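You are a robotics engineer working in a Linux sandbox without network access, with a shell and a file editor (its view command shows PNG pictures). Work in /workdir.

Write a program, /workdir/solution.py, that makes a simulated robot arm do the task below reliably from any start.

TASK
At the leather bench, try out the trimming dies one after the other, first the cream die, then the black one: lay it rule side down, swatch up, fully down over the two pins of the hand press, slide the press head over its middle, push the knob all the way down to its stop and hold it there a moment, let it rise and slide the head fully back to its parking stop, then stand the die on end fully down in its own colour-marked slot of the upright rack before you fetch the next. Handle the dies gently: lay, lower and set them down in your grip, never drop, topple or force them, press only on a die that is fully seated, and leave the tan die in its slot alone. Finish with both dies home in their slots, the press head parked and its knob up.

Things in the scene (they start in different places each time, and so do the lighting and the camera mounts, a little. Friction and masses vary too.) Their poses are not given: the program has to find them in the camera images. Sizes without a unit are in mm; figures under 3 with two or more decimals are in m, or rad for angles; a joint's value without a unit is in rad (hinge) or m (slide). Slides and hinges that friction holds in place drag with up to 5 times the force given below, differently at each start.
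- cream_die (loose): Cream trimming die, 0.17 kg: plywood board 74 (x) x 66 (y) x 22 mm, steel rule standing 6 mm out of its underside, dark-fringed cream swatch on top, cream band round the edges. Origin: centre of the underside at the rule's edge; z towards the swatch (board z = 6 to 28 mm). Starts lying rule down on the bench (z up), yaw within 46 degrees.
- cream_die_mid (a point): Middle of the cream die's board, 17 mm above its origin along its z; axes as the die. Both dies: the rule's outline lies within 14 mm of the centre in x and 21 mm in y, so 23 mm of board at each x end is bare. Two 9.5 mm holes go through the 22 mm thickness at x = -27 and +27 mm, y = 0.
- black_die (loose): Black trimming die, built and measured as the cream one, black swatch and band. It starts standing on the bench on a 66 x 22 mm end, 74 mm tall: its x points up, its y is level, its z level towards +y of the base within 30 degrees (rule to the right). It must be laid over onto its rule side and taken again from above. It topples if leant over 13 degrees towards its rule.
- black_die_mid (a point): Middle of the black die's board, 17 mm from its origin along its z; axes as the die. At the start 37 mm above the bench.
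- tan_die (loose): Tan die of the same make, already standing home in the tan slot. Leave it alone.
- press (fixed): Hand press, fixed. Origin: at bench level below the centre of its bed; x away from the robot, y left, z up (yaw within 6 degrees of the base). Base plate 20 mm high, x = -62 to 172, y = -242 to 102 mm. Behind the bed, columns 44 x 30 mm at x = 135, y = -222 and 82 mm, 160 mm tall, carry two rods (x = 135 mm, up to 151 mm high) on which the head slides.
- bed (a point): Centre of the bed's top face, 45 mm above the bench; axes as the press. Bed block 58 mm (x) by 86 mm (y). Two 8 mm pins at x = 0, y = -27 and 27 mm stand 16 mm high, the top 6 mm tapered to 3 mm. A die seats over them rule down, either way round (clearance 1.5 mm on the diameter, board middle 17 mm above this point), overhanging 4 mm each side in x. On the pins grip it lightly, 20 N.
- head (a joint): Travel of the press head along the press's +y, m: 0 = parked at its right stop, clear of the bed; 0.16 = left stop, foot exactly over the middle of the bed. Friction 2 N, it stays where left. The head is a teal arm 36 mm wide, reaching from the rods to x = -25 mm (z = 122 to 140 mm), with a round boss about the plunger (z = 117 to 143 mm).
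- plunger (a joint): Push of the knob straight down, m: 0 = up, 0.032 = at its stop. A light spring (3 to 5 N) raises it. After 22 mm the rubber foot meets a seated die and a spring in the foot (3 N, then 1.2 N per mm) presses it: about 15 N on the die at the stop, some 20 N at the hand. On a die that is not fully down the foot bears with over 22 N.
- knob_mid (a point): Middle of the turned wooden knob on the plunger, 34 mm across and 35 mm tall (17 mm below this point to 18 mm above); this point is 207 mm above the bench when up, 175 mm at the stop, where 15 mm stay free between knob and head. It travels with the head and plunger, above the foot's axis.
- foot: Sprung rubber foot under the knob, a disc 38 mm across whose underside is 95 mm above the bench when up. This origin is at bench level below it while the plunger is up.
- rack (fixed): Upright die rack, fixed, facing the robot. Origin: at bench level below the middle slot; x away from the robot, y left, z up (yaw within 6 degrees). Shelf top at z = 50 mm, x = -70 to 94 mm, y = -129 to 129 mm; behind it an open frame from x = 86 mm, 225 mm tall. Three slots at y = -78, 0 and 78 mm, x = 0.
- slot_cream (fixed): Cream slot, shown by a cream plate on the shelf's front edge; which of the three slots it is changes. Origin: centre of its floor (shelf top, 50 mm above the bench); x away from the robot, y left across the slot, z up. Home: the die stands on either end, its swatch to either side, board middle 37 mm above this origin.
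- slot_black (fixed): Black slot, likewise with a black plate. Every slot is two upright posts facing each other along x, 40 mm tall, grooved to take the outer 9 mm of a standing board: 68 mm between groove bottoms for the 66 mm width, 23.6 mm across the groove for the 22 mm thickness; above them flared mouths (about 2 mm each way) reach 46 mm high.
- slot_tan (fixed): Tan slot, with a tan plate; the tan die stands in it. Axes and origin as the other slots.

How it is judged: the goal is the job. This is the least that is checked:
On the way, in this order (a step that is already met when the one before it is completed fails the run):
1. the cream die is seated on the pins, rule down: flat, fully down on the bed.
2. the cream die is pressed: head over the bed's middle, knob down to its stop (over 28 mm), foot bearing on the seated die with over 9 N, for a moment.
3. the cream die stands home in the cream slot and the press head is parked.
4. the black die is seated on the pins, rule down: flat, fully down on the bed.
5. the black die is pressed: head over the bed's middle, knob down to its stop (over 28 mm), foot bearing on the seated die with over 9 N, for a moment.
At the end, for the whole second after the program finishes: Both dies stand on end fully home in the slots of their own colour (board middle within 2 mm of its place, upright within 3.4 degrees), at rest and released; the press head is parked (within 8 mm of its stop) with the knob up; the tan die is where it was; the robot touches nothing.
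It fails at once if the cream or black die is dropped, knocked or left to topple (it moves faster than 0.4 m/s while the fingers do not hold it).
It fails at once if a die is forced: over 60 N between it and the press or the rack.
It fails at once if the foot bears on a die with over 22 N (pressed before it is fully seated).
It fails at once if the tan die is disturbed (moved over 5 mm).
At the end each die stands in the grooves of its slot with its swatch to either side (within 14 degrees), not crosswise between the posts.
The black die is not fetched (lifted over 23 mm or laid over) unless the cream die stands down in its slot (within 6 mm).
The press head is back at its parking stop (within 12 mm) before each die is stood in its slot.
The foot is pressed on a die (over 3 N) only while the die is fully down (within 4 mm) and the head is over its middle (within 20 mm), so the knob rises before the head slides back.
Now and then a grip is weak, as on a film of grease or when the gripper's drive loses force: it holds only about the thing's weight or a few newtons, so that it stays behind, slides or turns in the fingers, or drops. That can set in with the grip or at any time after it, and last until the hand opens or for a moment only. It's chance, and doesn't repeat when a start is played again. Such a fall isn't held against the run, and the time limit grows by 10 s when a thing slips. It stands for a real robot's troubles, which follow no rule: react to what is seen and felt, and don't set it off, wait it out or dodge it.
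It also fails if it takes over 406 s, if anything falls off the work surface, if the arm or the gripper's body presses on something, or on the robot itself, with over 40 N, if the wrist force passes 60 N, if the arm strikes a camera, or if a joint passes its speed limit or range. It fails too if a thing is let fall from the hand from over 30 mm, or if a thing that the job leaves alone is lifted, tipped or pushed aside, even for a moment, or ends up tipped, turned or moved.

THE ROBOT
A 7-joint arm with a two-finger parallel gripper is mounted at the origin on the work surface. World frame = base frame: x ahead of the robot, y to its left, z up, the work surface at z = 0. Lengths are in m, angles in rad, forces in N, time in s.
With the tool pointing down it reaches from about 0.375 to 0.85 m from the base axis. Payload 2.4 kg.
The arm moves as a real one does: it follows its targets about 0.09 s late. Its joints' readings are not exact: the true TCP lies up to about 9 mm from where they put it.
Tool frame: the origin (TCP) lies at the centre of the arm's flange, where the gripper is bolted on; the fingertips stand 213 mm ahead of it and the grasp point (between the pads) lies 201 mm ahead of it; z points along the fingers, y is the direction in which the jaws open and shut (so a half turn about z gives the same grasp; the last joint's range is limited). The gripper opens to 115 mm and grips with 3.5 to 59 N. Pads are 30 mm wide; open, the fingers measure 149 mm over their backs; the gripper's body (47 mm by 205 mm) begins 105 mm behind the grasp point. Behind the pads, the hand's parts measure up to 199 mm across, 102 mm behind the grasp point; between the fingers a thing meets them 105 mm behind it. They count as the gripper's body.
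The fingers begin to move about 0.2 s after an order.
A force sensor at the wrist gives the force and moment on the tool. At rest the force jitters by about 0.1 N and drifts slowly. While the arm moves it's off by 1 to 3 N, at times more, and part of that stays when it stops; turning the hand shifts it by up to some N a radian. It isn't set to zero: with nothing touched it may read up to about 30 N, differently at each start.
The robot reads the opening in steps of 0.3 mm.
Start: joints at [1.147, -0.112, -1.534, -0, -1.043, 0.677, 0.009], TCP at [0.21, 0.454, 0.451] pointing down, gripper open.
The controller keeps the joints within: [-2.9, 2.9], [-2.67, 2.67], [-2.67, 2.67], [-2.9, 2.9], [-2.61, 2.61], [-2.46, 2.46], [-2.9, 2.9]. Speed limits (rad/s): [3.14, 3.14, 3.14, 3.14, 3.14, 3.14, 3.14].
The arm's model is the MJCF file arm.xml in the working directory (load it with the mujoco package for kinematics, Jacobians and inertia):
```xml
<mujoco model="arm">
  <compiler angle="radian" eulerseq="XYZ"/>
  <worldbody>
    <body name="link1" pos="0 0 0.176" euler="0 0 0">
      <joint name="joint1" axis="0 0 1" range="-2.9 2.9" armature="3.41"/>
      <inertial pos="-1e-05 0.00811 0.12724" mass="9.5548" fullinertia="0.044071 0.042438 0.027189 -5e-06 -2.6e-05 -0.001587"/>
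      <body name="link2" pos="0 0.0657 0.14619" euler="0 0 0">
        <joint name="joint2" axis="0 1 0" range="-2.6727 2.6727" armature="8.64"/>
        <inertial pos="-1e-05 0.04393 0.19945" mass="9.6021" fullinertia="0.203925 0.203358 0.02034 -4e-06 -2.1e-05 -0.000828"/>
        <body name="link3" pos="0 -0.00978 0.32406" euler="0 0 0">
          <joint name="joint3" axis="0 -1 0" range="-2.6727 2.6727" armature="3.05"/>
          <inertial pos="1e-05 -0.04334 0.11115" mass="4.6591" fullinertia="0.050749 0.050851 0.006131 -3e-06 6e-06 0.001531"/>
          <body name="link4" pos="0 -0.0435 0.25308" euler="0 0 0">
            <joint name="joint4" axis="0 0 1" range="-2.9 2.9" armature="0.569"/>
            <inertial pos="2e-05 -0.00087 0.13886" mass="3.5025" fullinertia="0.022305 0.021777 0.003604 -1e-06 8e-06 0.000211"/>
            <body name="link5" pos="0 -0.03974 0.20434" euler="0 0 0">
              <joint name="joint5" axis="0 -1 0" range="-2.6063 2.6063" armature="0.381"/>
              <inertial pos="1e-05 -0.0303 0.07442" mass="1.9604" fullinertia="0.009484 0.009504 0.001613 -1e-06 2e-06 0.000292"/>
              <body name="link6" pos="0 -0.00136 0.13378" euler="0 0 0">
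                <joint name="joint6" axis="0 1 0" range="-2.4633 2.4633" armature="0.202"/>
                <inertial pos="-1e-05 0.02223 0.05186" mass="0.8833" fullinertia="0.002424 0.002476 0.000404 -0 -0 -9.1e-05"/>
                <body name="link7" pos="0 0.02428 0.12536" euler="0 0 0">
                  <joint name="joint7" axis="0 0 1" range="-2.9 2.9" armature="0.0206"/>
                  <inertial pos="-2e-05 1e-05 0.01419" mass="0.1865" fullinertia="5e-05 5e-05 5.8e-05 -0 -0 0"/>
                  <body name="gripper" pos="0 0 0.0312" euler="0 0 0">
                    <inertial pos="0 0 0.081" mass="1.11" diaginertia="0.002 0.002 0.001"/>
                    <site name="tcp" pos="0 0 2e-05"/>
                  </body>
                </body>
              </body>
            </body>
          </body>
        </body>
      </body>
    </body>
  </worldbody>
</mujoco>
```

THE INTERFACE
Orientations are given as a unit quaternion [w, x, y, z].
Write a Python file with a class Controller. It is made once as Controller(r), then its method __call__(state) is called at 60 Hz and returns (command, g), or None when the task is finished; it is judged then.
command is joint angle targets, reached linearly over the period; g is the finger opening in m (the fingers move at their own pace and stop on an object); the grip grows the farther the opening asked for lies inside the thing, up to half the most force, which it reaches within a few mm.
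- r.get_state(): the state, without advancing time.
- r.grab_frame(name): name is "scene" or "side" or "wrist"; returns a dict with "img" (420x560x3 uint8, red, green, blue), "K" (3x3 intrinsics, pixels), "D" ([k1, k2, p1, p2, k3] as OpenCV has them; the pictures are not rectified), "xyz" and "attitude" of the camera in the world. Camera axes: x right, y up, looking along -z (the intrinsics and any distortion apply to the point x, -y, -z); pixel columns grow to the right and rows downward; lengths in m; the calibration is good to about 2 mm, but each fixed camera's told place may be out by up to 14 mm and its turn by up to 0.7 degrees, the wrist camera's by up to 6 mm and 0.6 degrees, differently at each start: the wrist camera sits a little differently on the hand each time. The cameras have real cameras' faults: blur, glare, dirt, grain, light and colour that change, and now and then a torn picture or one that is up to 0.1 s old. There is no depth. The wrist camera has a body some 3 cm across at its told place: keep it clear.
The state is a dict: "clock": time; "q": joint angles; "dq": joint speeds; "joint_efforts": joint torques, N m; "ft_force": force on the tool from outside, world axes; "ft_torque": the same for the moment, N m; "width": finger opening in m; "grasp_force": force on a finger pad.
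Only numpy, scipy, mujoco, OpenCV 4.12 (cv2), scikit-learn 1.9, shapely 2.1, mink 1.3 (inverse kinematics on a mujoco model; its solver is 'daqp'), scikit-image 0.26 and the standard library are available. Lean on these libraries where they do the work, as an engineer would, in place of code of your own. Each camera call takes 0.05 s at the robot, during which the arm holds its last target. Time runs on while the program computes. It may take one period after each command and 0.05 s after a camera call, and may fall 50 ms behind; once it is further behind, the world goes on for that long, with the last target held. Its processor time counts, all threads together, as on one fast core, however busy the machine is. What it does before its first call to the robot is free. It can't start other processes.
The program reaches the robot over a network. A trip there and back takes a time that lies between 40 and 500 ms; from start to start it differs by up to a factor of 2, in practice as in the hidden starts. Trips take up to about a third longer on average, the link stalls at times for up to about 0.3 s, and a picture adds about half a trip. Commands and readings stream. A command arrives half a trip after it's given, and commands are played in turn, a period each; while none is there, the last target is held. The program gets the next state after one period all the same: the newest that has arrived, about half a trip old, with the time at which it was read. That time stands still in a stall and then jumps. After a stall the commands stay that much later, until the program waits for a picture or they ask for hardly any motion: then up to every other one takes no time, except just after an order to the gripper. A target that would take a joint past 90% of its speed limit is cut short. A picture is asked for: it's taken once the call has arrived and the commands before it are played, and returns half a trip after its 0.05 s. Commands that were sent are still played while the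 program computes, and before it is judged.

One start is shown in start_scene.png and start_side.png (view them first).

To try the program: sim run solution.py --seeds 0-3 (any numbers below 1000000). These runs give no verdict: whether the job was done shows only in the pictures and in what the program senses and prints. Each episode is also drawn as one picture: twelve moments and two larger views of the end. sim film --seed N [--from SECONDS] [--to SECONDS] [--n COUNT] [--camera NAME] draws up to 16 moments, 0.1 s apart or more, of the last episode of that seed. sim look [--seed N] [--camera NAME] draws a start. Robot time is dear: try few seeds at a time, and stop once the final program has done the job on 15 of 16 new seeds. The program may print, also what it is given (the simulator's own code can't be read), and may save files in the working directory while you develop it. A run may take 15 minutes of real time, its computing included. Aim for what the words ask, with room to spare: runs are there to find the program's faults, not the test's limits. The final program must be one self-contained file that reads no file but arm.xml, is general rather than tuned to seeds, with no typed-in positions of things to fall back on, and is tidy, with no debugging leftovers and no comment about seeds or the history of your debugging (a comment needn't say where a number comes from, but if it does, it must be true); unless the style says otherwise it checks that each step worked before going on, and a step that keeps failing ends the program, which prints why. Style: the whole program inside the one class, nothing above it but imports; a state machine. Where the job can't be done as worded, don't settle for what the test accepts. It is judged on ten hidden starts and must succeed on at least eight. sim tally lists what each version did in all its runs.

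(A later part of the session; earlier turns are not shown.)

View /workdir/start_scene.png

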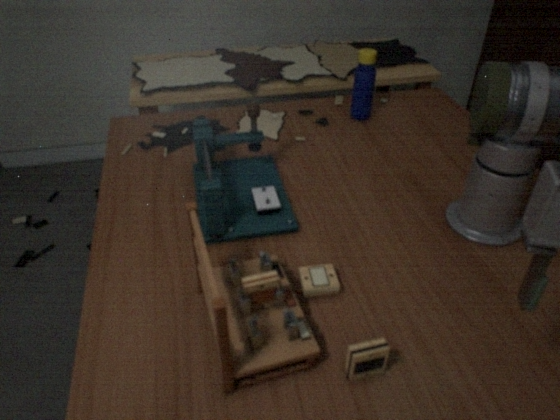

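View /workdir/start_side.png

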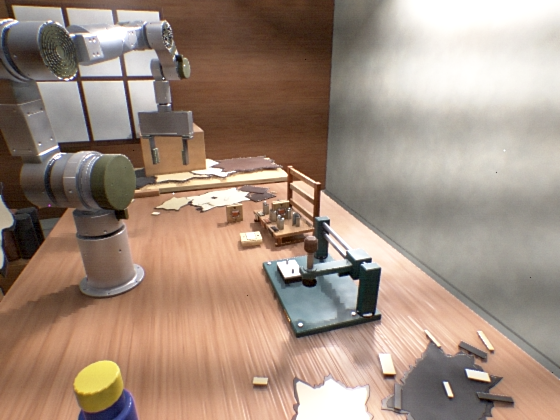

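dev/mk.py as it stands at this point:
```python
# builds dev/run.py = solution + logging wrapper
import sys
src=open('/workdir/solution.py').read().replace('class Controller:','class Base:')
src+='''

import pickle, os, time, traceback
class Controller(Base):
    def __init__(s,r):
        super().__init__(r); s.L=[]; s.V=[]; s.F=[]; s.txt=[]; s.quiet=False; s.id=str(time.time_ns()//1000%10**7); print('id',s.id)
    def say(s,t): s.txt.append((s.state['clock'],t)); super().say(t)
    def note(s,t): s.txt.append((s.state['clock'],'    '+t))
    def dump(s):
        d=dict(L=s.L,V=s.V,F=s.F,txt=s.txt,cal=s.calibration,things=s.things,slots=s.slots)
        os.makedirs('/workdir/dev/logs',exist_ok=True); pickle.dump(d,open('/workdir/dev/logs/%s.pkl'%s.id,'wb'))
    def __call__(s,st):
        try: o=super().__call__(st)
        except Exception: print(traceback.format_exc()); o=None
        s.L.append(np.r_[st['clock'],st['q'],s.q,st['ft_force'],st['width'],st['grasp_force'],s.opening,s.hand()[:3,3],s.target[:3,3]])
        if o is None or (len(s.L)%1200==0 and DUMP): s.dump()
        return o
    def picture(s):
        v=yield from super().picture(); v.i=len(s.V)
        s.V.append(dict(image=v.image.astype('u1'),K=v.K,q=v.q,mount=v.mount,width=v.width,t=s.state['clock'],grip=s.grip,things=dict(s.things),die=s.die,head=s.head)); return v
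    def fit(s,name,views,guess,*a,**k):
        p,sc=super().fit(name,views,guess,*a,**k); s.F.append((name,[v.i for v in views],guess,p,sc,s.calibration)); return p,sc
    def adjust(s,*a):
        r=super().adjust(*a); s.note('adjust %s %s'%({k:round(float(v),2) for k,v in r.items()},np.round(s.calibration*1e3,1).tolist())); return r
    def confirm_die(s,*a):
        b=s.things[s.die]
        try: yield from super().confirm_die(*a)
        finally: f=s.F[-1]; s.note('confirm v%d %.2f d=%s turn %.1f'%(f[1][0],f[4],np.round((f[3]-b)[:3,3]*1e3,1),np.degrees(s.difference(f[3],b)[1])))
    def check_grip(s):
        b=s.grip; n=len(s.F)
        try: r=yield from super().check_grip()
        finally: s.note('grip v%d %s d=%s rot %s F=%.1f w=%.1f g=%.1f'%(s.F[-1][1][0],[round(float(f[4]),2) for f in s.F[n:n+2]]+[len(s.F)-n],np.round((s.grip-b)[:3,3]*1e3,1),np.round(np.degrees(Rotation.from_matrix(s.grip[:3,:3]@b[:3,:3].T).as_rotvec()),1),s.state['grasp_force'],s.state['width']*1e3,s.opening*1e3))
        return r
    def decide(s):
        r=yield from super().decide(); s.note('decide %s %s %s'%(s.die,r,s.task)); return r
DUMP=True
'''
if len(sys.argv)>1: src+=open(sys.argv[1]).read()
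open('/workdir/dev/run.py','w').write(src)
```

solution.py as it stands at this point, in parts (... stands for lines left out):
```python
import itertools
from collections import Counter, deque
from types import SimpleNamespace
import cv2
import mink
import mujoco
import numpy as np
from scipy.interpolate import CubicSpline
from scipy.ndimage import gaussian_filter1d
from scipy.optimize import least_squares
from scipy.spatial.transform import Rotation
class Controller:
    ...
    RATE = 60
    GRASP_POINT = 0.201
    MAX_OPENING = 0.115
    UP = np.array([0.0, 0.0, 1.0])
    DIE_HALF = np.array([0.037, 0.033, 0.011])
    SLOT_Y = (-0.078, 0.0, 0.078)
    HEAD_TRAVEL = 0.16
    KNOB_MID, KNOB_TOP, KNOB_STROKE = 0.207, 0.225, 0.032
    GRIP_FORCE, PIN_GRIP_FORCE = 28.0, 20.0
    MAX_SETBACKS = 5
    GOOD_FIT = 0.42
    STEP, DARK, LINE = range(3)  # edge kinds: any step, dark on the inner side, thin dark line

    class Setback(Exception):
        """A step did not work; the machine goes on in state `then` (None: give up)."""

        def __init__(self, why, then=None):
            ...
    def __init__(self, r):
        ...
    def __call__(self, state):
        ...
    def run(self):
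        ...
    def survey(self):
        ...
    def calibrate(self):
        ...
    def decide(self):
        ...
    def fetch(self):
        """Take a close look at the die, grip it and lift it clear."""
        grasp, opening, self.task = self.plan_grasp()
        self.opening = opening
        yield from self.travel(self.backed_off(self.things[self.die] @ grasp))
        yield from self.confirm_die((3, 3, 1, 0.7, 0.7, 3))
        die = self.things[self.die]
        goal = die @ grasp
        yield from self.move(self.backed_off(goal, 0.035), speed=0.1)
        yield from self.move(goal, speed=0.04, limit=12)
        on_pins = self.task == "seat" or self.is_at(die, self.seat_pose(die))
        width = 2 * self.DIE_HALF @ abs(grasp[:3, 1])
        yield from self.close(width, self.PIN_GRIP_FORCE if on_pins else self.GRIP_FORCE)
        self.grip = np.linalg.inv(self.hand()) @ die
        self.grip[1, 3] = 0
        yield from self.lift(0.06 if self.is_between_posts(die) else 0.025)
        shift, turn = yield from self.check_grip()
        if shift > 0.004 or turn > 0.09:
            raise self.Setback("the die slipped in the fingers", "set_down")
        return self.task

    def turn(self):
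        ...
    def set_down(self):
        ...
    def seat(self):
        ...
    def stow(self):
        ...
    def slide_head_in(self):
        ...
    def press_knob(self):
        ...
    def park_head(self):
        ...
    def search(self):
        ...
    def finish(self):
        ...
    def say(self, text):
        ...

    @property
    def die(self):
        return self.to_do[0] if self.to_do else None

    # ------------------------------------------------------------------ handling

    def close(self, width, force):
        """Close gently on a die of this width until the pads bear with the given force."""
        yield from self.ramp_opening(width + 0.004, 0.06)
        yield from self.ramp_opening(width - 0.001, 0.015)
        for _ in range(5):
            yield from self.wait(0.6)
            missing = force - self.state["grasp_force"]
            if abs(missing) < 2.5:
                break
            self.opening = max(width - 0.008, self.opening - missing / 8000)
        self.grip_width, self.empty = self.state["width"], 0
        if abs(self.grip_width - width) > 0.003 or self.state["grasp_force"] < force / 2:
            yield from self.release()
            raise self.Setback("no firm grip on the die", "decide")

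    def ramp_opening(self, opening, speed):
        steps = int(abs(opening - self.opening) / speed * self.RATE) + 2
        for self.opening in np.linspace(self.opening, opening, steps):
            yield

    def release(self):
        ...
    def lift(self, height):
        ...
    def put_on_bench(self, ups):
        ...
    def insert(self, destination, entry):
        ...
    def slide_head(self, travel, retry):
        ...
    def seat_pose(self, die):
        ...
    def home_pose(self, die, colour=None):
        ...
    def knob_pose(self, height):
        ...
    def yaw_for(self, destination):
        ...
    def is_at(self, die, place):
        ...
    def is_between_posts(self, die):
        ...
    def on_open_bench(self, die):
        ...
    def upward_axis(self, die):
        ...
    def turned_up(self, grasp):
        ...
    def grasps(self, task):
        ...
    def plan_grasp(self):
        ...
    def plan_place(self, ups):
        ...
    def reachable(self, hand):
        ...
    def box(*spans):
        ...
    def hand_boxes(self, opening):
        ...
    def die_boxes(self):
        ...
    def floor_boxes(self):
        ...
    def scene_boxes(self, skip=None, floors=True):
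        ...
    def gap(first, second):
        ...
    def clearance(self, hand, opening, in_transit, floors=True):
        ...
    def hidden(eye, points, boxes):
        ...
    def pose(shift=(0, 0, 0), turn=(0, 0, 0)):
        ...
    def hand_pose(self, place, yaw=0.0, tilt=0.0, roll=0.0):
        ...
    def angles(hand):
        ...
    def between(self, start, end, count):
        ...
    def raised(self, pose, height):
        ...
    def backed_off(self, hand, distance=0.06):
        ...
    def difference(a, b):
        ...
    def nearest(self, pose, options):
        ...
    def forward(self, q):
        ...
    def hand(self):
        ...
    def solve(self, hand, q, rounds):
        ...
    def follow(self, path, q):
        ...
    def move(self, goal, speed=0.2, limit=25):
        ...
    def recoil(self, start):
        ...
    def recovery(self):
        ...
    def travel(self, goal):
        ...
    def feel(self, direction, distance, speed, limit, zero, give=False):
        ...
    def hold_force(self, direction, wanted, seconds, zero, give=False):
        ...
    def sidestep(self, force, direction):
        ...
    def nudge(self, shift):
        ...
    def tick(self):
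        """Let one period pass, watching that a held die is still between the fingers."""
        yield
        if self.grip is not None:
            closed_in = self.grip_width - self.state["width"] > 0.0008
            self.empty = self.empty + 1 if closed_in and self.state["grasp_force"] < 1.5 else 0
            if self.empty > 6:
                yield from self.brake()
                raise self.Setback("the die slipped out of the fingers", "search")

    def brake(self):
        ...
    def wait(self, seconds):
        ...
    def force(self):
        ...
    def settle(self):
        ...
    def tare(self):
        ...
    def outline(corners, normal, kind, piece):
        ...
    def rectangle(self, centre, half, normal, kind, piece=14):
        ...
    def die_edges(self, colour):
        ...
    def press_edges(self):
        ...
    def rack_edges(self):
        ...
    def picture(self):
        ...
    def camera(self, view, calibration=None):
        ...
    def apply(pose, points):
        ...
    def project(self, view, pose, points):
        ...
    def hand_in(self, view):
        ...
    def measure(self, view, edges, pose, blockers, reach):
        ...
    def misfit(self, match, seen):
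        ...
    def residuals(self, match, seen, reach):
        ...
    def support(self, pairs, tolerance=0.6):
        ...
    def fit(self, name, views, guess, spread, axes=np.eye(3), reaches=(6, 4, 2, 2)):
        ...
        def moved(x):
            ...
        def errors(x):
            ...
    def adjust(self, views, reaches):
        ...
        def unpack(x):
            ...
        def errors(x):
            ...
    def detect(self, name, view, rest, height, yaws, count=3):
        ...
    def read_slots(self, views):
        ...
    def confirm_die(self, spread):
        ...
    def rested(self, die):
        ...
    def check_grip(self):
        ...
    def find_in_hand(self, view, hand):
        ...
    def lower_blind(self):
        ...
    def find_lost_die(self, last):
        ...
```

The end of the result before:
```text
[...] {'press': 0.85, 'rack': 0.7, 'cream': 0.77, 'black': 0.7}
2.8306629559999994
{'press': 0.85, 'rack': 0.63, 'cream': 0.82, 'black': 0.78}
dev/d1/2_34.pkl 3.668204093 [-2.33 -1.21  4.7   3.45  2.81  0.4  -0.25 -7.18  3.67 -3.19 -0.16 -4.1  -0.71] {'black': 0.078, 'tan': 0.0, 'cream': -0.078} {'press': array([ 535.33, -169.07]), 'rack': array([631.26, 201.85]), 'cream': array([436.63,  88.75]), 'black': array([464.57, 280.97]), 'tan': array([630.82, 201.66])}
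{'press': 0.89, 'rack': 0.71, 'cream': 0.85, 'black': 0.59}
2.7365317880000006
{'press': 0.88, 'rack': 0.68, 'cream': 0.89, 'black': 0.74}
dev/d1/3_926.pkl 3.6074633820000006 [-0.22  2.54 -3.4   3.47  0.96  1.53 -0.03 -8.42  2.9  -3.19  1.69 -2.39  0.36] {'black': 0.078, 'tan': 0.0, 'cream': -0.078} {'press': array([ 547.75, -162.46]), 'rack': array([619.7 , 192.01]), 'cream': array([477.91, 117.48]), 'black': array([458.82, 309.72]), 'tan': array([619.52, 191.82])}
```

```bash
cd /workdir; cat > dev/show.py <<'E'
import sys,pickle,glob,os,cv2,numpy as np;sys.path.insert(0,'/workdir')
from types import SimpleNamespace as NS
from solution import Controller
np.set_printoptions(precision=2,suppress=True,linewidth=170)
def load(i):
    fn=sorted(glob.glob('/workdir/dev/logs/*.pkl'),key=os.path.getmtime)[-1] if i=='last' else '/workdir/dev/logs/%s.pkl'%i
    D=pickle.load(open(fn,'rb'));c=Controller(None);c.calibration=D['cal'];c.slots=D['slots']
    V=[NS(**{**v,'image':v['image'].astype('f4')}) for v in D['V']];return D,c,V
if __name__=='__main__':
    D,c,V=load(sys.argv[1])
    if len(sys.argv)==2:
        for t,s in D['txt']:print('%6.1f %s'%(t,s))
        sys.exit()
    ims=[];full=len(sys.argv)>3
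    for i in eval(sys.argv[2]):
        v=V[i];fs=[f for f in D['F'] if i in f[1]];x0,y0,w,h,S=(0,0,560,420,1) if full else (165,130,200,190,2)
        im=cv2.resize(v.image[y0:y0+h,x0:x0+w].astype('u1'),None,fx=S,fy=S,interpolation=cv2.INTER_CUBIC);sc=0
        if fs:
            n,_,g,p,sc,cal=max(fs,key=lambda f:f[4]);c.calibration=cal;c.things=v.things
            m=c.measure(v,c.edges[n],p,np.concatenate([c.hand_in(v),c.scene_boxes(skip=n)]),2)
            if m:
                for a in (c.project(v,np.linalg.inv(c.camera(v))@p,m.points)-(x0,y0)+.5)*S-.5:cv2.circle(im,tuple(np.rint(a*8).astype(int)),8,(0,0,255),-1,cv2.LINE_AA,3)
        cv2.putText(im,'%d t=%.0f %.2f'%(i,v.t,sc),(3,15),0,0.5,(0,255,255),1);ims.append(im)
    n=3 if full else 4
    while len(ims)%n: ims.append(ims[0]*0)
    cv2.imwrite('/workdir/pics/a.png',np.vstack([np.hstack(ims[i:i+n]) for i in range(0,len(ims),n)])[...,::-1])
E
python dev/mk.py; time sim run dev/run.py --seeds 0; python dev/show.py last
```

```text
seed 0: ran (72.84 s, 3.04 s of it while the program computed)
  peaks (forces smoothed over 0.04 s; joint_speed as a share of its limit): {'wrist_N': 4.57, 'joint_speed': 0.59}
  printed:
    id 1647189
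    [ 40.9 s] fetch: no firm grip on the die
    [ 48.5 s] fetch: no firm grip on the die
    [ 55.9 s] fetch: no firm grip on the die
    [ 63.6 s] fetch: no firm grip on the die
    [ 71.2 s] fetch: no firm grip on the die
    [ 71.2 s] Giving up, as step 'fetch' does not work: no firm grip on the die
seed 0 drawn, picture: /workdir/pics/film_11_0.png
1 run
   6.7     adjust {'press': 0.79, 'rack': 0.75, 'cream': 0.83, 'black': 0.65} [-0.2, 0.2, 1.4, 3.5, 5.5, 2.2, 0.7, -6.8, 1.5, -4.8, 1.6, -3.8, 0.4]
  30.1     adjust {'press': 0.79, 'rack': 0.74, 'cream': 0.82, 'black': 0.74} [-2.7, -3.3, 1.7, 2.7, 7.2, 1.8, -0.3, -8.5, 2.4, -3.2, 2.4, -1.3, -0.8]
  30.9     decide cream fetch seat
  34.2     confirm v11 0.64 d=[ 0.  -0.1  0.3] turn 0.2
  40.9 fetch: no firm grip on the die
  40.9     decide cream fetch seat
  41.7     confirm v12 0.64 d=[0.1 0.  0.4] turn 0.3
  48.5 fetch: no firm grip on the die
  48.5     decide cream fetch seat
  49.2     confirm v13 0.63 d=[-0.  -0.   0.4] turn 0.3
  55.9 fetch: no firm grip on the die
  56.0     decide cream fetch seat
  56.8     confirm v14 0.62 d=[ 0.1 -0.2  0.3] turn 0.3
  63.6 fetch: no firm grip on the die
  63.6     decide cream fetch seat
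  64.4     confirm v15 0.64 d=[ 0.  -0.   0.3] turn 0.3
  71.2 fetch: no firm grip on the die
  71.2 Giving up, as step 'fetch' does not work: no firm grip on the die

real	0m45.681s
user	0m0.028s
sys	0m0.000s
```

```bash
cd /workdir; python -c "
import sys;sys.path.insert(0,'dev')
from show import *
D,c,V=load('last');L=np.array(D['L'])
m=(L[:,0]>35)&(L[:,0]<40);print(np.c_[L[m][:,[0,15,16,17,19]],L[m][:,[18,20,21,22,23,24,25,26]]*1e3][::8])"; python dev/show.py last 'range(4,12)' f
```

View /workdir/pics/a.png

```text
[[ 35.02   4.32   5.88 -12.98   0.    83.9   84.   449.2  326.09  53.38 450.84 327.2   39.25]
 [ 35.13   4.85   5.65 -11.13   0.    83.9   84.   450.03 326.68  51.92 450.84 327.2   29.34]
 [ 35.27   4.48   5.78 -10.12   0.    83.9   84.   452.1  328.18  51.25 450.84 327.2   21.62]
 [ 35.41   4.36   6.15 -10.95   0.    83.9   84.   451.31 327.59  42.58 450.84 327.2   18.27]
 [ 35.56   4.74   5.55 -10.84   0.    83.9   82.   450.56 327.06  30.46 450.84 327.2   18.  ]
 [ 35.67   4.84   5.94 -11.23   0.    83.9   74.   450.28 326.85  22.7  450.84 327.2   18.  ]
 [ 35.8    4.53   6.05 -11.34   0.    83.9   69.29 450.32 326.88  18.32 450.84 327.2   18.  ]
 [ 35.96   4.5    6.2  -10.69   0.    83.9   67.38 450.97 327.35  18.05 450.84 327.2   18.  ]
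 [ 36.08   4.31   5.93 -10.68   0.    82.58  65.48 450.78 327.2   17.83 450.84 327.2   18.  ]
 [ 36.23   4.65   6.14 -10.83   0.    74.69  65.   450.91 327.3   17.93 450.84 327.2   18.  ]
 [ 36.34   4.64   6.1  -10.85   0.    69.96  65.   450.94 327.33  17.96 450.84 327.2   18.  ]
 [ 36.49   4.17   5.96 -11.08   0.    67.59  65.   450.84 327.26  17.88 450.84 327.2   18.  ]
 [ 36.6    4.6    6.28  -9.99   3.71  66.01  65.   450.94 327.34  17.96 450.84 327.2   18.  ]
 [ 36.74   4.3    6.31 -10.47  29.47  66.01  66.18 450.94 327.36  17.97 450.84 327.2   18.  ]
 [ 36.89   4.43   6.14 -10.55  29.47  66.01  66.18 450.94 327.35  17.97 450.84 327.2   18.  ]
 [ 36.97   4.34   6.22 -10.55  29.47  66.01  66.18 450.93 327.35  17.96 450.84 327.2   18.  ]
 [ 37.15   4.4    6.1  -10.37  29.47  66.01  66.18 450.93 327.35  17.97 450.84 327.2   18.  ]
 [ 37.29   4.4    6.25 -10.75   0.01  66.28  66.18 450.94 327.33  17.96 450.84 327.2   18.  ]
 [ 37.39   4.28   5.88 -11.2    0.    66.28  63.68 450.86 327.28  17.9  450.84 327.2   18.  ]
 [ 37.56   4.53   6.24 -10.91   0.    66.28  63.68 450.87 327.28  17.9  450.84 327.2   18.  ]
 [ 37.69   4.54   6.08 -10.95   0.    66.28  63.68 450.92 327.32  17.94 450.84 327.2   18.  ]
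 [ 37.82   4.52   5.98 -10.89   0.    66.28  63.68 450.89 327.29  17.92 450.84 327.2   18.  ]
 [ 37.96   4.62   5.97 -10.92  29.47  66.01  64.87 450.89 327.31  17.92 450.84 327.2   18.  ]
 [ 38.06   4.39   6.47 -11.16  29.47  66.01  64.87 450.89 327.31  17.92 450.84 327.2   18.  ]
 [ 38.22   4.52   5.91 -10.93  29.47  66.01  64.87 450.88 327.31  17.92 450.84 327.2   18.  ]
 [ 38.32   4.44   6.22 -10.88  29.47  66.01  64.87 450.9  327.32  17.93 450.84 327.2   18.  ]
 [ 38.48   4.6    6.04 -10.78  29.47  66.01  64.87 450.89 327.31  17.92 450.84 327.2   18.  ]
 [ 38.61   4.5    6.09 -10.87  29.47  66.01  66.05 450.89 327.31  17.93 450.84 327.2   18.  ]
 [ 38.76   4.62   5.91 -10.67  29.47  66.01  66.05 450.88 327.31  17.92 450.84 327.2   18.  ]
 [ 38.88   4.48   6.21 -10.94  29.47  66.01  66.05 450.88 327.31  17.92 450.84 327.2   18.  ]
 [ 39.02   4.67   6.13 -10.89  18.56  66.01  66.05 450.89 327.31  17.92 450.84 327.2   18.  ]
 [ 39.14   4.59   6.19 -10.71   1.91  66.01  64.12 450.89 327.3   17.92 450.84 327.2   18.  ]
 [ 39.28   4.26   6.06 -10.77   1.88  66.01  66.73 450.89 327.3   17.93 450.84 327.2   18.  ]
 [ 39.38   4.68   5.97 -10.96   1.88  66.01  69.01 450.9  327.3   17.92 450.84 327.2   18.  ]
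 [ 39.55   4.52   6.01 -11.06   1.88  66.01  75.51 450.89 327.3   17.92 450.84 327.2   18.  ]
 [ 39.67   4.47   5.93 -10.86  29.47  66.01  82.01 450.89 327.31  17.92 450.84 327.2   18.  ]
 [ 39.79   4.45   6.06 -10.73   0.    66.54  82.01 450.9  327.3   17.93 450.84 327.2   18.  ]
 [ 39.95   4.56   6.09 -10.77   0.    69.43  82.01 450.89 327.3   17.92 450.84 327.2   18.  ]]
```

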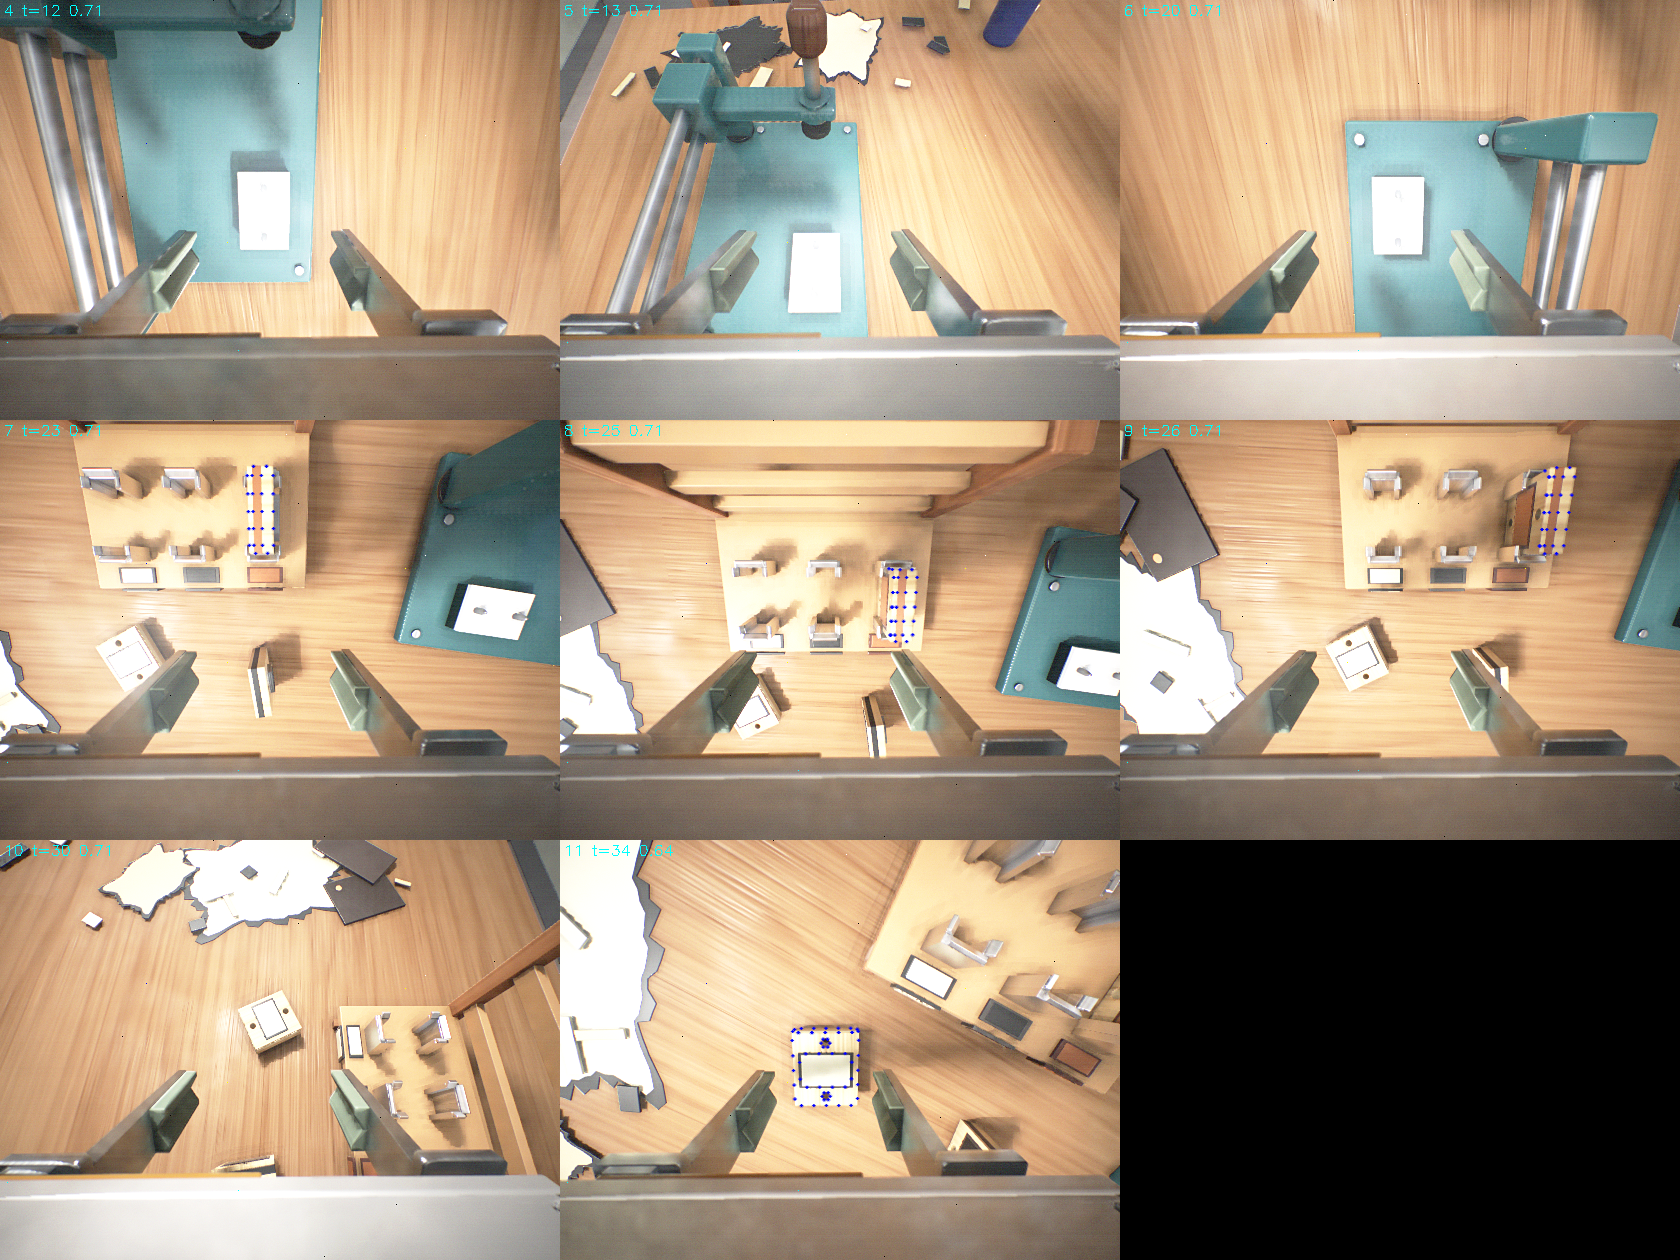

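```bash
cd /workdir; python - <<'E'
s=open('solution.py').read()
a=s.index('    def close(self');b=s.index('    def ramp_opening')
s=s[:a]+'''    def close(self, width, light):
        """Close gently on a die of this width, with a light or with the full grip."""
        yield from self.ramp_opening(width + 0.003, 0.06)
        yield from self.ramp_opening(width - (0.0003 if light else 0.003), 0.012)
        yield from self.wait(0.8)
        for _ in range(4 * light):
            missing = self.LIGHT_GRIP / 2 - self.state["grasp_force"]
            self.say(f"{self.opening*1e3:.2f} {self.state['grasp_force']:.1f}")
            if -3 < missing < 1.5:
                break
            self.opening -= missing / self.GRIP_STIFFNESS
            yield from self.wait(0.8)
        self.grip_width, self.empty = self.state["width"], 0
        if abs(self.grip_width - width) > 0.003 or self.state["grasp_force"] < 6:
            yield from self.release()
            raise self.Setback("no firm grip on the die", "decide")

'''+s[b:]
s=s.replace("self.close(width, self.PIN_GRIP_FORCE if on_pins else self.GRIP_FORCE)","self.close(width, light=on_pins)")
s=s.replace("    GRIP_FORCE, PIN_GRIP_FORCE = 28.0, 20.0\n","    LIGHT_GRIP = 20.0       # N, both pads together\n    GRIP_STIFFNESS = 40e3   # N on a pad per metre of opening asked for\n")
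s=s.replace('''            closed_in = self.grip_width - self.state["width"] > 0.0008
            self.empty = self.empty + 1 if closed_in and self.state["grasp_force"] < 1.5 else 0
''','''            self.empty = self.empty + 1 if self.state["grasp_force"] < 0.2 else 0
''')
open('solution.py','w').write(s)
E
python dev/mk.py; time sim run dev/run.py --seeds 0 | grep -v '^    \['; python dev/show.py last
```

```text
seed 0: ran (194.81 s, 3.88 s of it while the program computed)
  peaks (forces smoothed over 0.04 s; joint_speed as a share of its limit): {'wrist_N': 34.44, 'joint_speed': 0.59}
  printed:
    id 2122284
seed 0 drawn, picture: /workdir/pics/film_12_0.png
1 run
   6.7     adjust {'press': 0.79, 'rack': 0.75, 'cream': 0.83, 'black': 0.65} [-0.2, 0.2, 1.4, 3.5, 5.5, 2.2, 0.7, -6.8, 1.5, -4.8, 1.6, -3.8, 0.4]
  30.1     adjust {'press': 0.79, 'rack': 0.74, 'cream': 0.82, 'black': 0.75} [-2.8, -3.3, 1.7, 2.8, 7.2, 1.8, -0.3, -8.4, 2.6, -3.2, 2.3, -1.4, -0.9]
  31.0     decide cream fetch seat
  34.2     confirm v11 0.63 d=[ 0.  -0.   0.3] turn 0.1
  36.9 65.70 12.6
  39.4     grip v12 [0.68, 0.69, 2] d=[-0.2 -0.1 -0.2] rot [-0.  -0.2  0.1] F=12.6 w=66.0 g=65.7
  44.8     grip v13 [0.73, 0.73, 2] d=[ 0.1 -0.5 -0.2] rot [-0.   0.6  0.1] F=12.6 w=66.0 g=65.7
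  50.7 The die stopped +0.4 mm from fully down.
  53.5     confirm v14 0.58 d=[ 0.5 -0.5  1.8] turn 0.4
  53.5     decide cream slide_head_in seat
  67.7 Head slid to 160.0 mm.
  77.0 Knob pushed 31.8 mm with 27 N.
  78.9 press_knob: the knob did not reach its stop
  85.8 Head slid to 160.0 mm.
  95.5 Knob pushed 31.8 mm with 28 N.
  97.3 press_knob: the knob did not reach its stop
 104.6 Head slid to 160.0 mm.
 113.8 Knob pushed 31.8 mm with 28 N.
 115.7 press_knob: the knob did not reach its stop
 122.8 Head slid to 160.0 mm.
 132.1 Knob pushed 31.8 mm with 29 N.
 134.0 press_knob: the knob did not reach its stop
 141.1 Head slid to 160.0 mm.
 151.8 Knob pushed 31.8 mm with 33 N.
 165.3 Head slid to 0.0 mm.
 166.4     decide cream fetch turn
 171.6     confirm v15 0.55 d=[0.1 0.2 0.8] turn 0.3
 174.3 65.70 11.6
 176.8     grip v16 [0.53, 0.54, 14] d=[-2.  -0.4 31.7] rot [-0.1 96.9 -0. ] F=11.6 w=66.0 g=65.7
 176.8 fetch: the die slipped in the fingers
 181.6     grip v17 [0.6, 0.62, 2] d=[0.9 0.3 0.1] rot [0.  0.1 0.2] F=11.6 w=66.0 g=65.7
 184.7 Set down +3.1 mm from the expected height.
 187.2     confirm v18 0.56 d=[-0.6 -0.8 -1.6] turn 1.3
 187.3     decide cream fetch turn
 191.7     confirm v21 0.05 d=[ 0.4  0.6 -0. ] turn 0.2
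 191.7 fetch: the cream die is not where it should be
 193.3 search: todo
 193.3 Giving up, as step 'search' does not work: todo

real	3m26.424s
user	0m0.041s
sys	0m0.004s
```

```bash
cd /workdir; cat > dev/plot.py <<'E'
import sys;sys.path.insert(0,'dev')
from show import *
D,c,V=load(sys.argv[1]);L=np.array(D['L']);a,b,k=map(float,sys.argv[2:5])
m=(L[:,0]>a)&(L[:,0]<b);L=L[m];print('t Fxyz grasp w | hand | target-hand');print(np.c_[L[:,0],L[:,15:18]-L[0,15:18],L[:,19],L[:,18]*1e3,L[:,21:24]*1e3,(L[:,24:27]-L[:,21:24])*1e3][::int(k)].round(1))
E
python dev/plot.py last 45.5 51.5 15;python dev/plot.py last 60 68 20; python dev/plot.py last 70 78 15;  python dev/show.py last 'range(12,20)'
```

View /workdir/pics/a.png

```text
t Fxyz grasp w | hand | target-hand
[[  45.5    0.     0.     0.    12.6   66.   538.3 -173.2   78.7    0.5    0.8   -2.1]
 [  45.7    0.2    0.2    0.9   12.6   66.   538.7 -172.7   76.5    0.1    0.3    0. ]
 [  46.     0.5    0.2    0.4   12.6   66.   538.8 -172.4   76.4    0.    -0.1   -0.7]
 [  46.2    0.1    0.2    0.6   12.6   66.   538.7 -172.4   76.4    0.1   -0.1   -1.7]
 [  46.5   -0.     0.     0.3   12.6   66.   539.3 -172.5   75.5   -0.5    0.1   -1.8]
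 [  46.8    0.3    0.1    0.6   12.6   66.   539.  -172.4   74.1   -0.2   -0.    -1.4]
 [  47.     0.4    0.4    0.6   12.6   66.   538.8 -172.4   73.2   -0.    -0.    -1.5]
 [  47.2    0.2    0.4    0.6   12.6   66.   538.8 -172.4   72.2    0.    -0.1   -1.4]
 [  47.5    0.3   -0.     0.6   12.6   66.   538.8 -172.4   71.1    0.    -0.1   -1.4]
 [  47.8   -0.     0.1    0.7   12.6   66.   538.7 -172.4   69.9    0.1    0.    -1.2]
 [  48.     0.5    0.3    0.6   12.6   66.   538.8 -172.5   69.1    0.     0.1   -1.4]
 [  48.3    0.1    0.2    0.8   12.6   66.   538.8 -172.5   68.     0.     0.1   -1.3]
 [  48.5    0.5    0.1    0.5   12.6   66.   538.7 -172.5   67.1    0.1    0.1   -1.3]
 [  48.8    0.4    0.1    0.3   12.6   66.   538.7 -172.5   65.9    0.1    0.1   -1.2]
 [  49.     0.5    0.1    0.6   12.6   66.   538.8 -172.5   65.1    0.     0.1   -1.3]
 [  49.2    0.2    0.2    0.7   12.6   66.   538.7 -172.5   64.1    0.1    0.1   -1.3]
 [  49.5    0.2    0.1    0.6   12.6   66.   538.8 -172.5   63.1    0.     0.1   -1.3]
 [  49.8   -0.9    0.6    6.5   12.5   66.   538.8 -172.6   63.    -0.     0.1   -2.2]
 [  50.    -2.3    1.1   12.1   12.5   66.   538.9 -172.6   63.    -0.1    0.2   -2.3]
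 [  50.3   -2.9    1.    14.5   12.5   66.   538.9 -172.6   63.    -0.1    0.2   -2. ]
 [  50.5   -2.8    0.9   14.7   12.5   66.   538.9 -172.6   63.    -0.1    0.2   -1.8]
 [  50.7   -3.1    1.2   14.6   12.5   66.   538.9 -172.6   63.    -0.2    0.2   -1.4]
 [  51.    -2.8    1.3   14.4   12.5   66.   538.9 -172.6   63.    -0.2    0.2   -1.1]
 [  51.2   -3.1    1.2   14.7   12.5   66.   538.9 -172.6   63.    -0.2    0.2   -1. ]]
t Fxyz grasp w | hand | target-hand
[[  60.     0.     0.     0.     0.    36.   522.2 -331.4  209.9   -0.1   -0.     0.1]
 [  60.3   -0.2   -0.    -0.3    0.    36.   522.1 -331.4  209.8   -0.1    0.     0.2]
 [  60.7   -0.1   -0.3   -0.2    0.    36.   522.1 -331.4  209.8    0.3    3.4    0.2]
 [  61.    -0.4   -1.1   -0.2    0.    36.   521.8 -330.8  208.2    1.9   15.3    1.8]
 [  61.4   -1.4   -6.5   -4.4    3.2   36.3  522.7 -321.4  207.7    3.2   28.2    2.3]
 [  61.7   -1.7   -8.2   -5.6    3.5   36.3  524.9 -300.2  207.6    4.    36.1    2.4]
 [  62.    -1.7   -7.    -6.2    3.3   36.3  527.8 -272.2  207.6    4.3   38.9    2.4]
 [  62.3   -0.9   -6.7   -6.5    3.3   36.3  530.1 -249.5  207.6    4.7   43.2    2.4]
 [  62.7   -0.8   -6.9   -6.4    3.4   36.3  533.4 -218.   208.2    3.3   30.1    1.8]
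 [  63.    -1.2   -6.9   -6.4    3.2   36.3  535.5 -196.2  208.2    1.9   16.8    1.8]
 [  63.4   -0.5   -6.4   -6.4    3.1   36.3  536.8 -183.8  208.3    0.8    5.8    1.7]
 [  63.7   -0.8   -6.6   -6.1    3.    36.3  537.1 -181.2  208.3    0.7    4.9    1.4]
 [  64.    -0.7   -6.7   -5.1    3.1   36.3  537.3 -179.7  208.3    0.7    4.9    1.3]
 [  64.4   -1.2   -6.4   -4.4    3.1   36.3  537.4 -178.2  208.2    0.7    5.1    1.1]
 [  64.7   -1.3   -6.4   -4.     3.1   36.3  537.6 -176.6  208.2    0.7    5.2    1.1]
 [  65.    -1.5   -6.5   -3.9    3.1   36.3  537.8 -174.8  208.2    0.7    5.1    1. ]
 [  65.4   -1.3   -6.5   -3.5    3.1   36.3  537.9 -173.2  208.2    0.6    5.1    0.9]
 [  65.6   -1.5   -6.5   -3.2    3.1   36.3  538.  -172.3  208.2    0.7    5.3    0.9]
 [  66.    -1.4   -7.3   -3.5    3.3   36.3  538.2 -170.7  208.2    0.6    5.3    0.9]
 [  66.4   -2.   -10.1   -3.7    4.9   36.3  538.2 -170.6  208.2    0.8    6.8    0.8]
 [  66.7   -2.3  -12.4   -4.3    6.    36.3  538.3 -170.5  208.1    0.9    8.3    0.8]
 [  67.    -2.4  -15.3   -4.4    7.4   36.3  538.3 -170.4  208.1    0.9    9.1    0.7]
 [  67.4   -2.9  -17.2   -4.7    8.3   36.3  538.3 -170.4  208.1    0.9    9.6    0.6]
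 [  67.7   -2.8  -18.1   -4.3    8.8   36.3  538.3 -170.3  208.     0.9    9.5    0.7]]
t Fxyz grasp w | hand | target-hand
[[  70.     0.     0.     0.     0.    26.   538.  -172.   245.2    0.2   -0.2   -0.2]
 [  70.2   -0.1   -0.2    0.1    0.     1.1  538.2 -172.1  245.     0.    -0.2   -0. ]
 [  70.5    0.1    0.    -0.1    0.     0.5  538.2 -172.1  245.    -0.    -0.1   -0.4]
 [  70.8   -0.2    0.1    0.3    0.     0.5  538.3 -172.1  245.    -0.1   -0.1   -3.4]
 [  71.    -0.4    0.1   -0.2    0.     0.5  538.1 -172.1  243.2    0.1   -0.2   -4.6]
 [  71.2   -0.2    0.     0.     0.     0.5  538.2 -172.1  239.8   -0.    -0.2   -4.2]
 [  71.5   -0.4    0.1    2.2    0.8    0.5  538.3 -172.1  237.2   -0.1   -0.1   -4.6]
 [  71.8   -0.4    0.     2.     0.9    0.5  538.3 -172.1  234.1   -0.1   -0.1   -4.5]
 [  72.    -0.3   -0.3    2.3    1.     0.5  538.3 -172.1  231.3   -0.1   -0.1   -4.3]
 [  72.3   -0.2    0.2    2.2    1.1    0.5  538.3 -172.1  228.2   -0.1   -0.1   -4.2]
 [  72.5   -0.3    0.3    2.5    1.2    0.5  538.3 -172.1  225.6   -0.1   -0.1   -4.6]
 [  72.8   -0.4    0.3    2.6    1.3    0.5  538.3 -172.1  222.4   -0.1   -0.1   -4.4]
 [  73.    -0.2    1.     2.5    1.3    0.5  538.3 -172.1  219.7   -0.1   -0.1   -3. ]
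 [  73.2   -0.3    0.7    3.     1.4    0.5  538.3 -172.1  217.2   -0.1   -0.1   -1.7]
 [  73.5   -0.3    0.6    3.1    1.4    0.5  538.3 -172.1  216.3   -0.1   -0.1   -2. ]
 [  73.8   -1.1    1.5    6.1    3.1    0.5  538.3 -172.1  215.5   -0.1   -0.1   -2.5]
 [  74.    -1.1    1.3    7.5    3.7    0.5  538.3 -172.1  214.8   -0.1   -0.1   -3. ]
 [  74.2   -1.4    1.4    8.7    4.2    0.5  538.3 -172.1  213.9   -0.1   -0.1   -3.4]
 [  74.4   -1.7    1.3    9.3    4.6    0.5  538.3 -172.1  213.3   -0.1   -0.1   -3.5]
 [  74.8   -2.     1.9   10.8    5.2    0.5  538.3 -172.1  212.2   -0.1   -0.1   -3.6]
 [  75.    -2.1    1.9   11.6    5.7    0.5  538.3 -172.1  211.5   -0.1   -0.1   -4.1]
 [  75.3   -2.2    2.3   12.9    6.3    0.5  538.3 -172.1  210.4   -0.1   -0.1   -4.3]
 [  75.5   -2.6    2.    14.     6.9    0.5  538.3 -172.1  209.5   -0.1   -0.1   -4.6]
 [  75.8   -2.9    2.1   15.1    7.5    0.5  538.3 -172.2  208.6   -0.1   -0.1   -5. ]
 [  76.    -2.9    2.6   16.3    8.1    0.5  538.3 -172.2  207.7   -0.1   -0.1   -5.3]
 [  76.2   -3.4    2.6   17.3    8.6    0.5  538.3 -172.2  206.8   -0.1   -0.1   -5.6]
 [  76.5   -3.2    2.9   18.6    9.2    0.5  538.3 -172.2  205.8   -0.1   -0.1   -5.9]
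 [  76.8   -4.4    3.    22.4   11.1    0.5  538.3 -172.2  205.3   -0.1   -0.1   -6.7]
 [  77.    -5.3    3.6   27.5   13.7    0.5  538.4 -172.2  205.2   -0.2   -0.1   -7.5]
 [  77.3   -6.6    4.    32.6   16.2    0.5  538.4 -172.2  205.2   -0.2   -0.1   -6.3]
 [  77.5   -6.7    4.    33.6   16.7    0.5  538.4 -172.2  205.2   -0.2   -0.1   -1.2]
 [  77.8   -6.8    3.6   31.2   15.5    0.5  538.4 -172.2  205.2   -0.2   -0.1    8.2]]
```

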